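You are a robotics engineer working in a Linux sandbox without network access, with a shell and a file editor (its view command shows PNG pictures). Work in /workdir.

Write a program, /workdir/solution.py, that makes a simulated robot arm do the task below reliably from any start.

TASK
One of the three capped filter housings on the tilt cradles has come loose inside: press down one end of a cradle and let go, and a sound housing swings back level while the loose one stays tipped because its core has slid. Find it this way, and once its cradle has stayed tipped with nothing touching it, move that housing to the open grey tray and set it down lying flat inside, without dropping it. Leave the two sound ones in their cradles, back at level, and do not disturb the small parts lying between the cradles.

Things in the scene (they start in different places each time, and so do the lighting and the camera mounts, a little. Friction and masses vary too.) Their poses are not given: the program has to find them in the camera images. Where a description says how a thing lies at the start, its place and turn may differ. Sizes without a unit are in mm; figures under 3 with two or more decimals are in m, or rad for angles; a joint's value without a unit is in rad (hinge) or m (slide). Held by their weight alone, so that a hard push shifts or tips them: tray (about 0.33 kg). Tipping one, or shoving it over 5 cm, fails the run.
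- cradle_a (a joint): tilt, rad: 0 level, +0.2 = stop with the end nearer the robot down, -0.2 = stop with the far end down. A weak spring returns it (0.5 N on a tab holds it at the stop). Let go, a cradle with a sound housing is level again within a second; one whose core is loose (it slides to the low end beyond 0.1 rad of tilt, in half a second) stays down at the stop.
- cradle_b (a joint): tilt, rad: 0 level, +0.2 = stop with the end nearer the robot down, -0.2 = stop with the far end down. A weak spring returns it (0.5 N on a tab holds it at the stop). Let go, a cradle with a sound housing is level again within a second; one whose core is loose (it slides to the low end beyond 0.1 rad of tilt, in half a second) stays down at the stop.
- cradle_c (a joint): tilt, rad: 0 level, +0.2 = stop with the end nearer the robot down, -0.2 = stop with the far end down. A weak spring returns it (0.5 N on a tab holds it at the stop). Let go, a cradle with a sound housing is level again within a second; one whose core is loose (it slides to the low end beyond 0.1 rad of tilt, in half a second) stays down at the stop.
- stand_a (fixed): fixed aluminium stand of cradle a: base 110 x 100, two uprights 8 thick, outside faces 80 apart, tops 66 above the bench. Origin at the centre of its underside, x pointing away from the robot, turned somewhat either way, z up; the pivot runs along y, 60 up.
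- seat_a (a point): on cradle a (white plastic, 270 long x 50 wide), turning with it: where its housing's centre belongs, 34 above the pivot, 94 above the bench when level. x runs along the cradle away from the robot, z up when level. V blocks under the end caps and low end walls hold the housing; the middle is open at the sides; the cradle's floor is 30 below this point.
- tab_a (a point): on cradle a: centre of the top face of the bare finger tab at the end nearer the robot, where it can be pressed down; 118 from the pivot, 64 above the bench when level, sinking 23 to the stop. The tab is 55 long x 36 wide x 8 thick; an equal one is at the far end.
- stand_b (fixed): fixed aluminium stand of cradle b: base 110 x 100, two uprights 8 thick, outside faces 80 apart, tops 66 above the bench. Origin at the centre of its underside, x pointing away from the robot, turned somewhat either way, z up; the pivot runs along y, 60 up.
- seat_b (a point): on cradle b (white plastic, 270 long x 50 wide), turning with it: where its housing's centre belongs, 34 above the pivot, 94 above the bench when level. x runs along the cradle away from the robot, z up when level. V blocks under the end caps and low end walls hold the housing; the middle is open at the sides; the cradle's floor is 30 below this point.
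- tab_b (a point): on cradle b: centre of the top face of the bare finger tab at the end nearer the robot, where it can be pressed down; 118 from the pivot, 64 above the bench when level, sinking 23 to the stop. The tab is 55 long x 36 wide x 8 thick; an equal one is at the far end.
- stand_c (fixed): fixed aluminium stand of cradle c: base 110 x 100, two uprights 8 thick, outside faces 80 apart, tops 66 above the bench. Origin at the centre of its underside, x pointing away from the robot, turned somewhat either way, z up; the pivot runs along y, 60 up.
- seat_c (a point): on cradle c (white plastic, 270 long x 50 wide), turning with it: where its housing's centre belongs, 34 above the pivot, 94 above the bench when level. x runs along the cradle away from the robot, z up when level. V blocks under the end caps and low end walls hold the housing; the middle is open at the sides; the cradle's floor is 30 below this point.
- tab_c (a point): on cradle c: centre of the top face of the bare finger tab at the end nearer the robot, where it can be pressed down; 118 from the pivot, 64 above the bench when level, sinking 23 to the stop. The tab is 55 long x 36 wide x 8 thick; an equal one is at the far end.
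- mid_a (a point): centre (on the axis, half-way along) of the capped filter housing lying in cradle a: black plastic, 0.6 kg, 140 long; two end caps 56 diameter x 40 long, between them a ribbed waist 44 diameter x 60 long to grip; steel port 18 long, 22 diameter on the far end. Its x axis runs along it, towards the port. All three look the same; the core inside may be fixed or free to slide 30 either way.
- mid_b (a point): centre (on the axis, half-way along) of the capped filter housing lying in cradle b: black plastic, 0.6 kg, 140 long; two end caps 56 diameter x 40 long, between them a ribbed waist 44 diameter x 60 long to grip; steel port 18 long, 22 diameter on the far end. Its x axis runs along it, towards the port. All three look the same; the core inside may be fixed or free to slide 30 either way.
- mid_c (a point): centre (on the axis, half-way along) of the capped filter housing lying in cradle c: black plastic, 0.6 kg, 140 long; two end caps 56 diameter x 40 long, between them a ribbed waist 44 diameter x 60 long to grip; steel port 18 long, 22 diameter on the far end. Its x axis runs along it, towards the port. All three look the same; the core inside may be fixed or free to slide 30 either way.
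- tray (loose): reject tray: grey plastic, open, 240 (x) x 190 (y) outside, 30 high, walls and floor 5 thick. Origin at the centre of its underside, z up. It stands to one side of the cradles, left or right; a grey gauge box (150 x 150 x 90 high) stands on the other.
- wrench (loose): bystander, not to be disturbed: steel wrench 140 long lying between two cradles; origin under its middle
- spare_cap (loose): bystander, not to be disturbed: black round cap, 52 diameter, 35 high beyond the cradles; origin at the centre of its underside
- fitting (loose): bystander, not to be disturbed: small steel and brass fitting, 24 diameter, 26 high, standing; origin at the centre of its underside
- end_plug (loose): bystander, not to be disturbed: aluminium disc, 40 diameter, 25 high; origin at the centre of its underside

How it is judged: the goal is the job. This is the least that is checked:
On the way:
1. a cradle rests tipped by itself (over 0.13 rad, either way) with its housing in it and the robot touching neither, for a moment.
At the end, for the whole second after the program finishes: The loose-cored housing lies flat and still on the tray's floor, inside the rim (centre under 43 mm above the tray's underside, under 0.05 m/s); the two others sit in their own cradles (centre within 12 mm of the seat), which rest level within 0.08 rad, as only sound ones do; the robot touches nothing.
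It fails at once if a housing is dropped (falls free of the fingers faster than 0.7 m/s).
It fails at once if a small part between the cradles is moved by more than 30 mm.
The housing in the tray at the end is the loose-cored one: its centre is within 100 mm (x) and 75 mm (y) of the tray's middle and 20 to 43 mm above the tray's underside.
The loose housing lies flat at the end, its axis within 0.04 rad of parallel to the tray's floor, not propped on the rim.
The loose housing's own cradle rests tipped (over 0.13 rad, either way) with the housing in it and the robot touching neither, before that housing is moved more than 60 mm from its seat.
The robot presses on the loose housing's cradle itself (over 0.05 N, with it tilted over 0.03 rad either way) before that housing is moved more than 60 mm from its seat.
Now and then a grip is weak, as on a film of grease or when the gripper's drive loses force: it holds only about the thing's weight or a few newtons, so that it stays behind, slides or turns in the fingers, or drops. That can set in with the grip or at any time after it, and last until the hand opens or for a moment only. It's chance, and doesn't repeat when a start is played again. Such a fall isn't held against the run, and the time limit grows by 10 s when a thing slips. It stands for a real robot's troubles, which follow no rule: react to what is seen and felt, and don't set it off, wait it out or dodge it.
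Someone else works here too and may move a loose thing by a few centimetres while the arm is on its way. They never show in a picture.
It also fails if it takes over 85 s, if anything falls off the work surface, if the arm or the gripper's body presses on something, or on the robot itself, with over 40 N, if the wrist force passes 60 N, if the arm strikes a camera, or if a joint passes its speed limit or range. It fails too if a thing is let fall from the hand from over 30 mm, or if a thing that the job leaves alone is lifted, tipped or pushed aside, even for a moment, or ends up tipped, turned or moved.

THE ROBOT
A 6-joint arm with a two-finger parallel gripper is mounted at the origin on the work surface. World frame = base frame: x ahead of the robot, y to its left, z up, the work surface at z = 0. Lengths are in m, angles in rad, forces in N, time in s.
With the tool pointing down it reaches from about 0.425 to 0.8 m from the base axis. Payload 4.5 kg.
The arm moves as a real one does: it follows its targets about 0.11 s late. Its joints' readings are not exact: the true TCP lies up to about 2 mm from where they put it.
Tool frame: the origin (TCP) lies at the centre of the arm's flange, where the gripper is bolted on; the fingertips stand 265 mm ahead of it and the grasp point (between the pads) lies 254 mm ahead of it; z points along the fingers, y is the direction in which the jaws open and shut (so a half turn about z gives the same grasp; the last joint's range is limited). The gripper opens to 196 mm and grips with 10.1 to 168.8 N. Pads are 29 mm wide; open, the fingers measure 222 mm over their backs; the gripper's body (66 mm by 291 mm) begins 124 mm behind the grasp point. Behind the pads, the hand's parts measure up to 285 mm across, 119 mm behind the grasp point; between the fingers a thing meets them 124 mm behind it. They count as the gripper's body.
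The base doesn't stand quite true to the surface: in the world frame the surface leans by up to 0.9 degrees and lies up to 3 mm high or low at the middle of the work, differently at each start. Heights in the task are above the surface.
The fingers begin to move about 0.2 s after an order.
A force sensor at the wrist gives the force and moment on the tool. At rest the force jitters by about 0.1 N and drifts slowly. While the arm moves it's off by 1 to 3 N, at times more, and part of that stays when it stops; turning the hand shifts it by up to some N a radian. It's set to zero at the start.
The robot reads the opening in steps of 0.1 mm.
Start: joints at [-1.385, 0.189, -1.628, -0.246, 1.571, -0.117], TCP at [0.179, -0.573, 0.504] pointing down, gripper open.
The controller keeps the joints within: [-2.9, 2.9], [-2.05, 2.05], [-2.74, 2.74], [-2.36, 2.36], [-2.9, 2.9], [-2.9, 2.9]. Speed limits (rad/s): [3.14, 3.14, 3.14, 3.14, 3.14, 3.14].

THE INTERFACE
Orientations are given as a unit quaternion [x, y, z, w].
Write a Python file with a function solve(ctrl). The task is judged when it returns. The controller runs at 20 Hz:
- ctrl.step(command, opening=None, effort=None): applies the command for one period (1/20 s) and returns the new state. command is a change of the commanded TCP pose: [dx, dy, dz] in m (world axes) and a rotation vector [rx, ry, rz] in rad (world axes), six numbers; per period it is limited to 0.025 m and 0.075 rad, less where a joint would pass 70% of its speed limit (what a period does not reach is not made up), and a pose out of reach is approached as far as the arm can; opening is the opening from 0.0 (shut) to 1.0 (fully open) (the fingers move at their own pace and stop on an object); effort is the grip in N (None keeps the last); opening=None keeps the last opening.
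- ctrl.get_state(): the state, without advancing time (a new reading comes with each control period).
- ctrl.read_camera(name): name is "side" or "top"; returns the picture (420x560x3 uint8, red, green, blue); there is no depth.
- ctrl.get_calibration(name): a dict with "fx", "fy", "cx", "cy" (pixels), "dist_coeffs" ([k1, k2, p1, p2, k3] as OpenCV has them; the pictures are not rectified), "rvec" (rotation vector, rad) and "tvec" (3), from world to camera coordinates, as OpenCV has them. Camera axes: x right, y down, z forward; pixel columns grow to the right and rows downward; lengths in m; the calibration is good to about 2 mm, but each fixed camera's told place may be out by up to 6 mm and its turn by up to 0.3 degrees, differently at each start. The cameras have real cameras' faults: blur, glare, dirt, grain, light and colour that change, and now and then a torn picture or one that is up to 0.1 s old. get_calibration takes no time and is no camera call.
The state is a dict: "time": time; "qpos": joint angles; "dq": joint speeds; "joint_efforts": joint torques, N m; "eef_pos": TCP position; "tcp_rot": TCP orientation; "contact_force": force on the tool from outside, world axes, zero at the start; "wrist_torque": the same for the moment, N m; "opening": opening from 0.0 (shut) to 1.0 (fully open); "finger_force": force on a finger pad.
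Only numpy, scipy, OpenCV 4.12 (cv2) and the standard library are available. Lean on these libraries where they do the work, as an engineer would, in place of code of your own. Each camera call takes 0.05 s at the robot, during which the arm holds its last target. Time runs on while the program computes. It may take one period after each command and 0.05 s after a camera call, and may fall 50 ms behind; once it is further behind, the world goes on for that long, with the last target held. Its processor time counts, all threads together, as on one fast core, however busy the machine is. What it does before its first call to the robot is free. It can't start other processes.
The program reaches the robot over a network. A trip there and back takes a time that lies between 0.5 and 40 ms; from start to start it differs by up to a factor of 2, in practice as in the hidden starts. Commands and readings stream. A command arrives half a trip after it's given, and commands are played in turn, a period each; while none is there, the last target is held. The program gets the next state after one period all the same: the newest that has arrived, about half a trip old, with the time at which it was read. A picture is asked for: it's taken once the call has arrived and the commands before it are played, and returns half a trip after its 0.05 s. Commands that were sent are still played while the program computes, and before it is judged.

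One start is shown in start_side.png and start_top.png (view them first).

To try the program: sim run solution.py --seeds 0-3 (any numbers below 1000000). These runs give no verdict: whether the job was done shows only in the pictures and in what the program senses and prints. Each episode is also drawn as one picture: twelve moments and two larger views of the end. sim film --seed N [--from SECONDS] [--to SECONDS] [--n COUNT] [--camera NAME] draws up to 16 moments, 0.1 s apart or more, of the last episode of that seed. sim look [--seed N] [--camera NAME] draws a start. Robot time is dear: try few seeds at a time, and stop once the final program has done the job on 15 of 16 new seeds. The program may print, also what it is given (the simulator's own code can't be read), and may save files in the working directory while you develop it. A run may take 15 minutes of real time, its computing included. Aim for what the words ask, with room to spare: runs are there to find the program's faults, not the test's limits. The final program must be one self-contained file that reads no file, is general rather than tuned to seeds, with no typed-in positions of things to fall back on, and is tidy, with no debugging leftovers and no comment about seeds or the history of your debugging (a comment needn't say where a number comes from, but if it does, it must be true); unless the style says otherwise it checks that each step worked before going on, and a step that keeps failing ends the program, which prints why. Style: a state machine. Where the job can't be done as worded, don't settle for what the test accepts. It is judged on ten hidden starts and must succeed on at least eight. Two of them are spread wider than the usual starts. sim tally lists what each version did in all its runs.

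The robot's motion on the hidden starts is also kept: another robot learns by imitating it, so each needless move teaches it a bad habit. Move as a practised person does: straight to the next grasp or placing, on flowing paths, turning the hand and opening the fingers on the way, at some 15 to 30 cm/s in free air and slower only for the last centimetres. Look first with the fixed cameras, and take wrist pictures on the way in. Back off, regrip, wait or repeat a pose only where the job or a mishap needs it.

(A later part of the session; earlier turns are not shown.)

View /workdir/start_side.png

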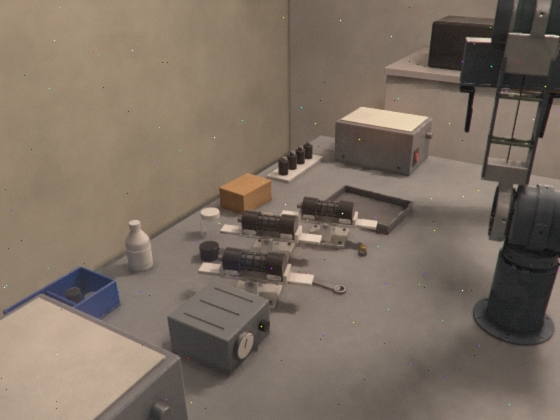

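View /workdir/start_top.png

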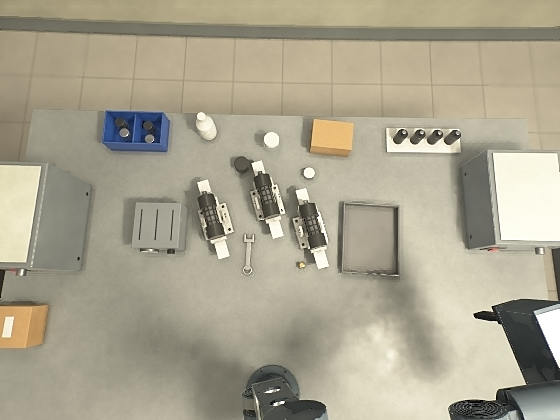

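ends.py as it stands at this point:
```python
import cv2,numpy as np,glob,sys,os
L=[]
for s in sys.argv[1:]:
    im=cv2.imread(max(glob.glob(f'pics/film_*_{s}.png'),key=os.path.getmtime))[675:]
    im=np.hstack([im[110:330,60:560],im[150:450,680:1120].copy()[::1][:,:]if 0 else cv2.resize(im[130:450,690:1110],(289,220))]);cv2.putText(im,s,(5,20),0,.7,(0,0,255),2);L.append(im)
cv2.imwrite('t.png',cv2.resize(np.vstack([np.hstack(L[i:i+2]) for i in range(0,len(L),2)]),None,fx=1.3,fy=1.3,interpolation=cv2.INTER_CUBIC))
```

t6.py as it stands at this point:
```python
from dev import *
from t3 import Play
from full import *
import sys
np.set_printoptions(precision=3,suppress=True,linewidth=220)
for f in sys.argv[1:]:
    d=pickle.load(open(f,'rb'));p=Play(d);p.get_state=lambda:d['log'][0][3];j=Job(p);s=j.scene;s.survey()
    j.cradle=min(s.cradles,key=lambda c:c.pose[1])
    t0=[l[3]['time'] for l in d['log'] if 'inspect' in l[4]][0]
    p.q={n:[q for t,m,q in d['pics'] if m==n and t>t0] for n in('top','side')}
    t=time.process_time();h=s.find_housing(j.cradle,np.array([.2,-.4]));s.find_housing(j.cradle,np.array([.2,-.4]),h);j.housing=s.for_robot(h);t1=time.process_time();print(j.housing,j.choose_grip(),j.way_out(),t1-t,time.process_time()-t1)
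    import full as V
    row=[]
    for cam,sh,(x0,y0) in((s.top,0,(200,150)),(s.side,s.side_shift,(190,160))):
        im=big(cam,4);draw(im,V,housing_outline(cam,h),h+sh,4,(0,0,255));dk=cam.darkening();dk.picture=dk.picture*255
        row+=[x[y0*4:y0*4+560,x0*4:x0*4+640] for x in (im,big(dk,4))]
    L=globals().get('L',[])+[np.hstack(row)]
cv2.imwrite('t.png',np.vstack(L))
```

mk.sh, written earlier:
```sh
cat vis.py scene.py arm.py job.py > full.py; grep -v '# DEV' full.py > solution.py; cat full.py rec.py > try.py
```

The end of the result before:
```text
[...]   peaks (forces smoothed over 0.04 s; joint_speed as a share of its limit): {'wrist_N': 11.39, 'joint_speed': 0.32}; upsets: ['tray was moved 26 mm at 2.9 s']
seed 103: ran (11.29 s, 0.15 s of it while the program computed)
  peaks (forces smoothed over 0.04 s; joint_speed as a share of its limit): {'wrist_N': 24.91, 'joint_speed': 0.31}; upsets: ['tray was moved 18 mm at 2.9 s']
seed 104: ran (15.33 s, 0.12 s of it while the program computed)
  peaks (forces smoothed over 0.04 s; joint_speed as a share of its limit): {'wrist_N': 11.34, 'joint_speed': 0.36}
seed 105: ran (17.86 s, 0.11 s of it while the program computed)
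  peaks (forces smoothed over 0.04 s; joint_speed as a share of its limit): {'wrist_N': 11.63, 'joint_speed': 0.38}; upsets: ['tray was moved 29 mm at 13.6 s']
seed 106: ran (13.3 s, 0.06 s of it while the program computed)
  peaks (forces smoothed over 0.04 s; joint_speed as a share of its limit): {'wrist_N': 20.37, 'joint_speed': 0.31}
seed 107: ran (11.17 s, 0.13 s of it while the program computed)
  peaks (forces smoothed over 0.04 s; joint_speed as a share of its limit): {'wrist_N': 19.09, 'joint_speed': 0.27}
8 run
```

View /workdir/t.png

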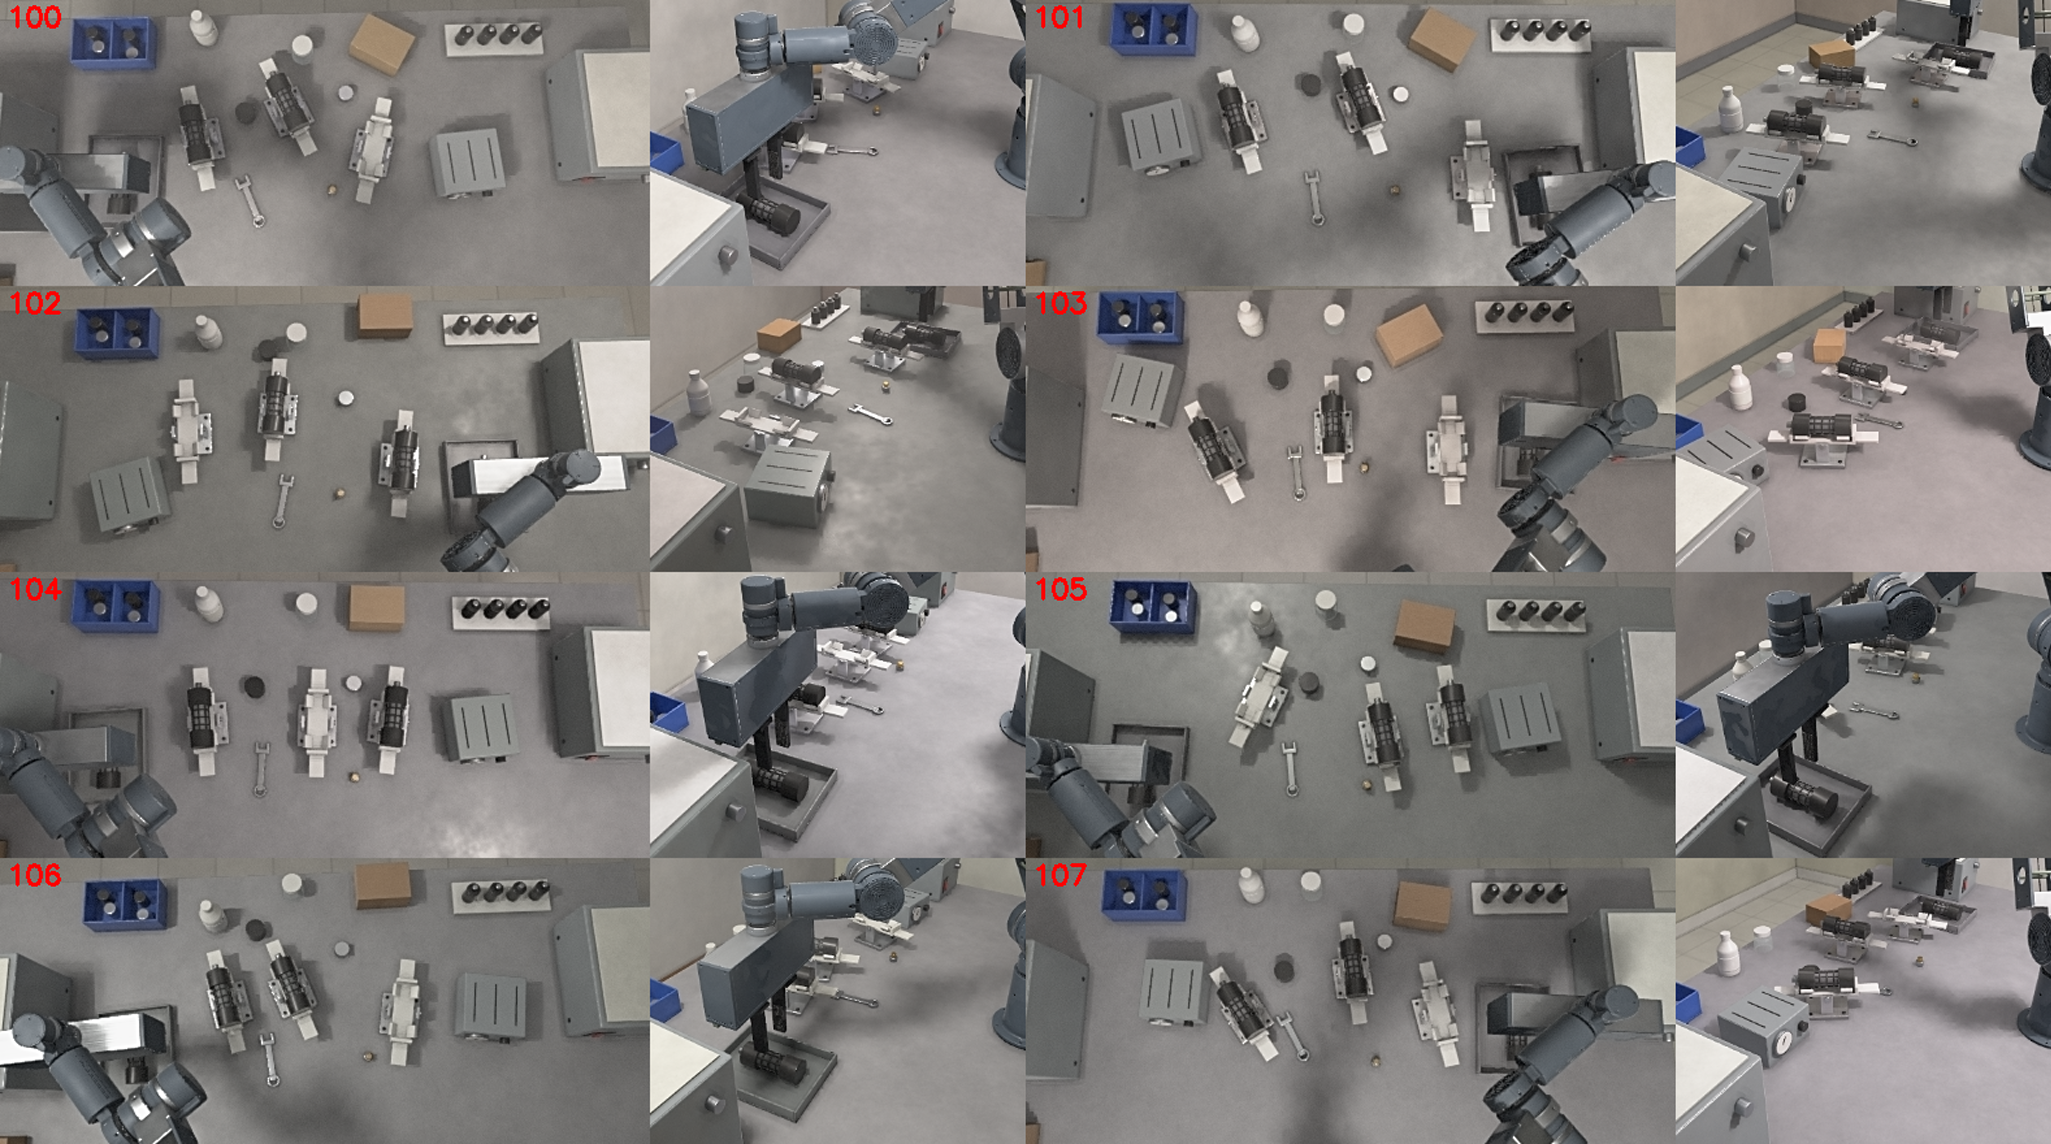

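```bash
cd /workdir; sim run solution.py --seeds 108-115 | grep -v drawn; python3 ends.py $(seq 108 115); sim tally | tail -8
```

View /workdir/t.png

```text
seed 108: ran (13.57 s, 0.18 s of it while the program computed)
  peaks (forces smoothed over 0.04 s; joint_speed as a share of its limit): {'wrist_N': 17.34, 'joint_speed': 0.26}; upsets: ['tray was moved 27 mm at 8.8 s']
seed 109: ran (14.1 s, 0.06 s of it while the program computed)
  peaks (forces smoothed over 0.04 s; joint_speed as a share of its limit): {'wrist_N': 24.92, 'joint_speed': 0.28}
seed 110: ran (12.95 s, 0.16 s of it while the program computed)
  peaks (forces smoothed over 0.04 s; joint_speed as a share of its limit): {'wrist_N': 16.68, 'joint_speed': 0.3}
seed 111: ran (11.47 s, 0.13 s of it while the program computed)
  peaks (forces smoothed over 0.04 s; joint_speed as a share of its limit): {'wrist_N': 26.02, 'joint_speed': 0.26}
seed 112: ran (15.54 s, 0.15 s of it while the program computed)
  peaks (forces smoothed over 0.04 s; joint_speed as a share of its limit): {'wrist_N': 12.47, 'joint_speed': 0.35}
seed 113: ran (17.57 s, 0.18 s of it while the program computed)
  peaks (forces smoothed over 0.04 s; joint_speed as a share of its limit): {'wrist_N': 10.41, 'joint_speed': 0.4}
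seed 114: ran (18.29 s, 0.18 s of it while the program computed)
  peaks (forces smoothed over 0.04 s; joint_speed as a share of its limit): {'wrist_N': 21.94, 'joint_speed': 0.3}
seed 115: ran (17.5 s, 0.12 s of it while the program computed)
  peaks (forces smoothed over 0.04 s; joint_speed as a share of its limit): {'wrist_N': 14.74, 'joint_speed': 0.33}
8 run
version 5, try.py: 6 runs, on seeds 7-12; peak wrist force 19 N, highest fall 2 mm, largest shift of a thing to be left alone 0 mm
version 6, try.py: 2 runs, on seeds 0-1; peak wrist force 19 N, highest fall 0 mm, largest shift of a thing to be left alone 0 mm
version 7, tryf.py: 3 runs, on seeds 5-7; peak wrist force 93 N, highest fall 89 mm, largest shift of a thing to be left alone 55 mm
version 8, tryf.py: 3 runs, on seeds 5-7; peak wrist force 39 N, highest fall 94 mm, largest shift of a thing to be left alone 56 mm
version 9, tryf.py: 1 runs, on seeds 6; peak wrist force 18 N, highest fall 71 mm, largest shift of a thing to be left alone 0 mm
version 10, tryg.py: 1 runs, on seeds 12; peak wrist force 11 N, highest fall 0 mm, largest shift of a thing to be left alone 0 mm
version 11, tryh.py: 1 runs, on seeds 9; peak wrist force 20 N, highest fall 0 mm, largest shift of a thing to be left alone 0 mm
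version 12, solution.py as it stands: 16 runs, on seeds 100-115; peak wrist force 26 N, highest fall 0 mm, largest shift of a thing to be left alone 0 mm
```

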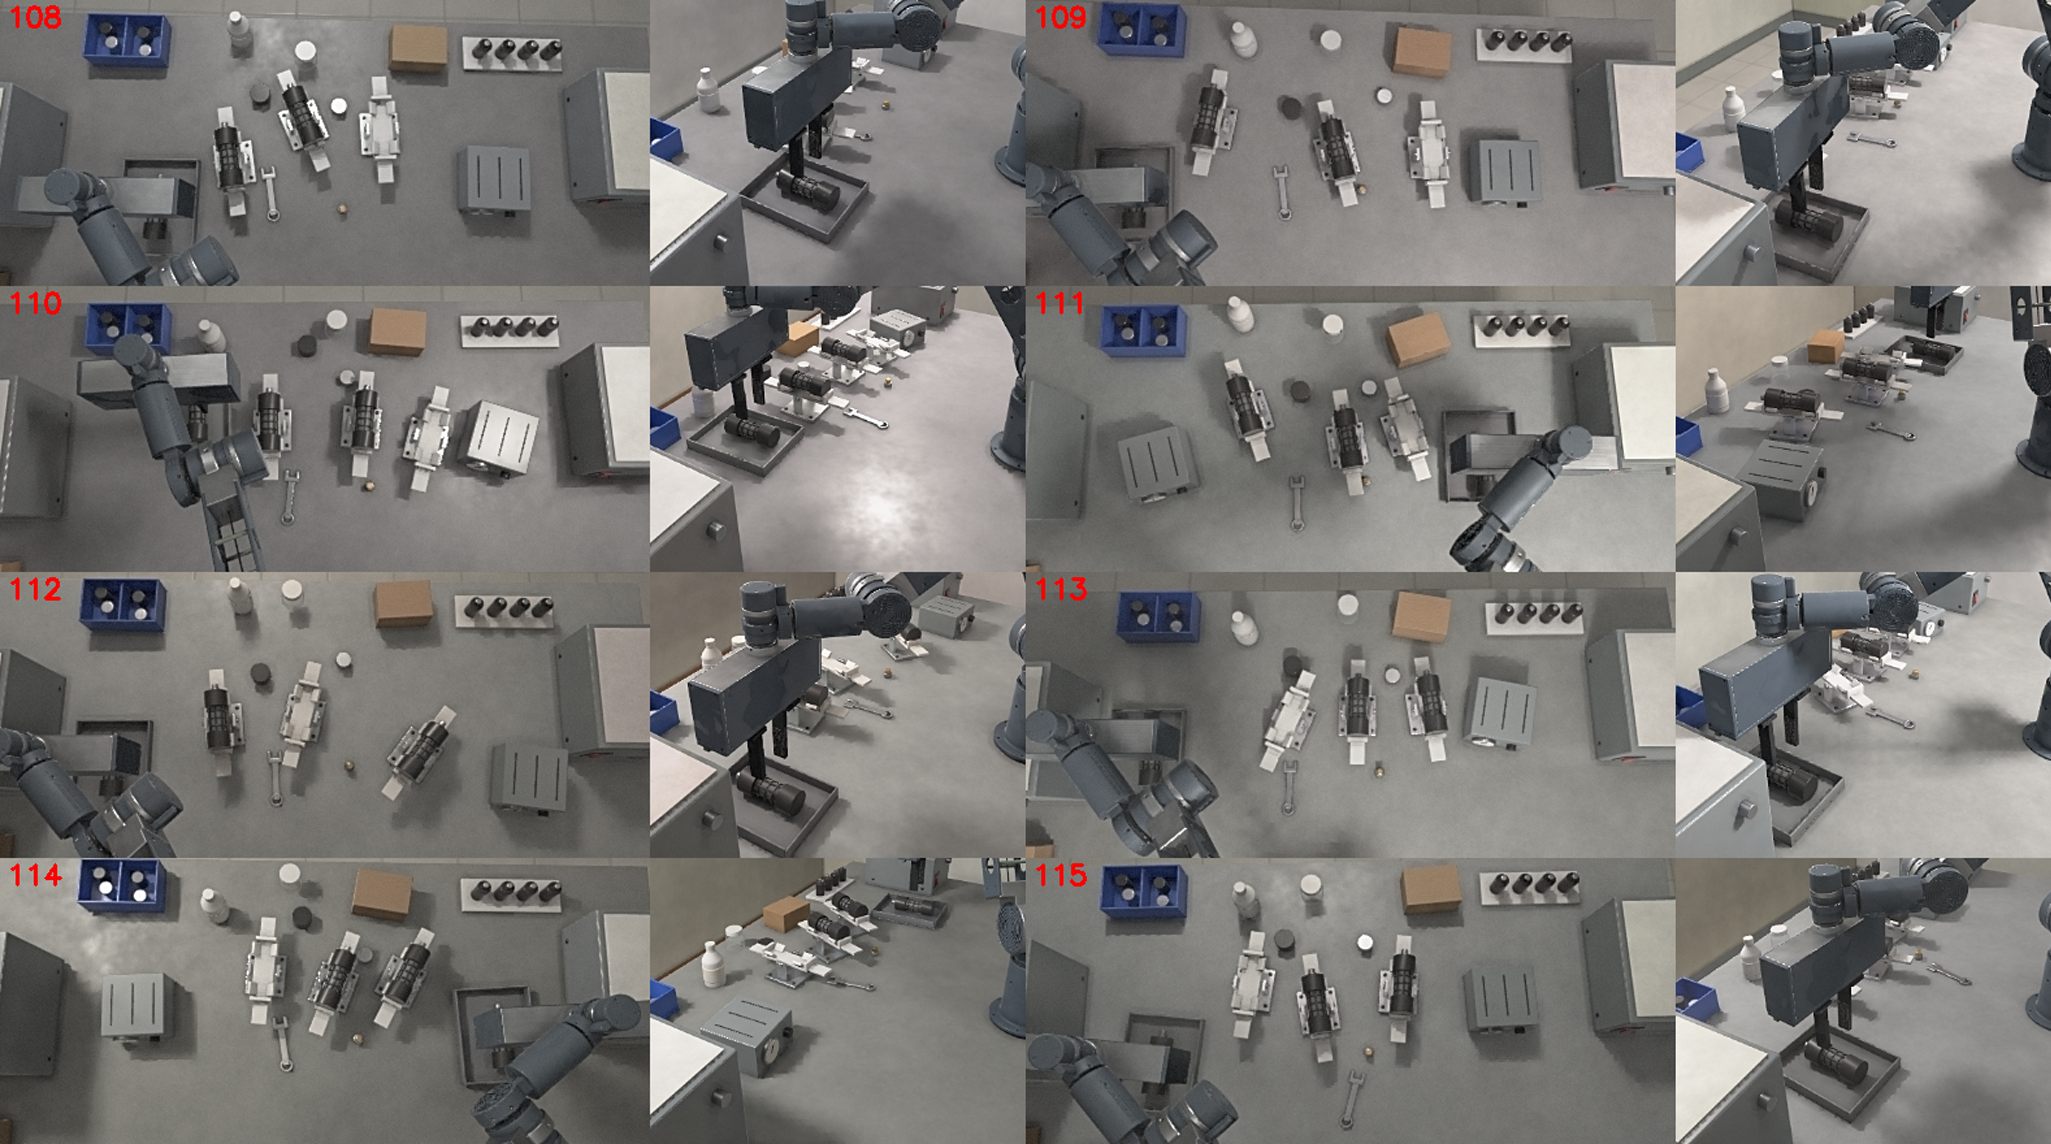

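```bash
cd /workdir; grep -n "stop=\|nearest_on\|DEV\|seed" solution.py; OPENBLAS_NUM_THREADS=1 python3 t6.py data/r_1799219097436256927.pkl data/r_1799219750516889564.pkl | grep -v cand; python3 - <<'E'
import ast,builtins,symtable
s=open('solution.py').read();t=symtable.symtable(s,'s','exec');top={x.get_name() for x in t.get_symbols() if x.is_assigned() or x.is_imported() or x.is_namespace()}
def w(t):
    for x in t.get_symbols():
        if x.is_global() and x.get_name() not in top and not hasattr(builtins,x.get_name()): print('undefined',x.get_name())
    for c in t.get_children(): w(c)
w(t);import re;print('unused',[n for n in top if len(re.findall(r'\b'+n+r'\b',s))<2])
E
mkdir -p dev; mv vis.py scene.py arm.py job.py rec.py full.py try*.py t[0-9].py v.py p[ldv].py cap.py dev.py ed.py ends.py fault.py mk.sh [tsz].png [ts][01].png dev/; ls; sim tally | tail -1
```

```text
713:               slow_start=(0.0, SPEED), slow_end=(0.0, SPEED), end_speed=0.0, stop=None):
978:        arm.travel([np.r_[tab[:2], bottom]], slow_start=(1, PRESS_SPEED), stop=blocked)
1042:                          stop=lambda: arm.force[2] - base > TOUCH_FORCE or arm.pad_force > 2):
1101:                      stop=lambda: self.lost_grip() or snagged()):
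1118:                        stop=lambda: self.support() > 3 * TOUCH_FORCE)
1136:                      stop=lambda: self.support() > 2.5 or self.lost_grip()):
grip choice Grip(along=np.float64(-0.052), depth=0.005, roll=np.float64(-5.551115123125783e-17), gap=0.074) 0.00686
[ 0.528 -0.051  0.03   0.361  0.   ] Grip(along=np.float64(-0.052), depth=0.005, roll=np.float64(-5.551115123125783e-17), gap=0.074) [-0.084 -0.032  0.   ] 0.5500936959999998 0.3078134750000001
grip choice Grip(along=np.float64(-0.052), depth=-0.003, roll=np.float64(-0.30000000000000004), gap=0.074) 0.0025160027529635975
[ 0.555  0.054  0.03  -0.561  0.   ] Grip(along=np.float64(-0.052), depth=-0.003, roll=np.float64(-0.30000000000000004), gap=0.074) [-0.088 -0.02   0.   ] 0.6077029720000002 0.3108060589999999
unused []
data
dev
pics
solution.py
start_side.png
start_top.png
version 12, solution.py as it stands: 16 runs, on seeds 100-115; peak wrist force 26 N, highest fall 0 mm, largest shift of a thing to be left alone 0 mm
```

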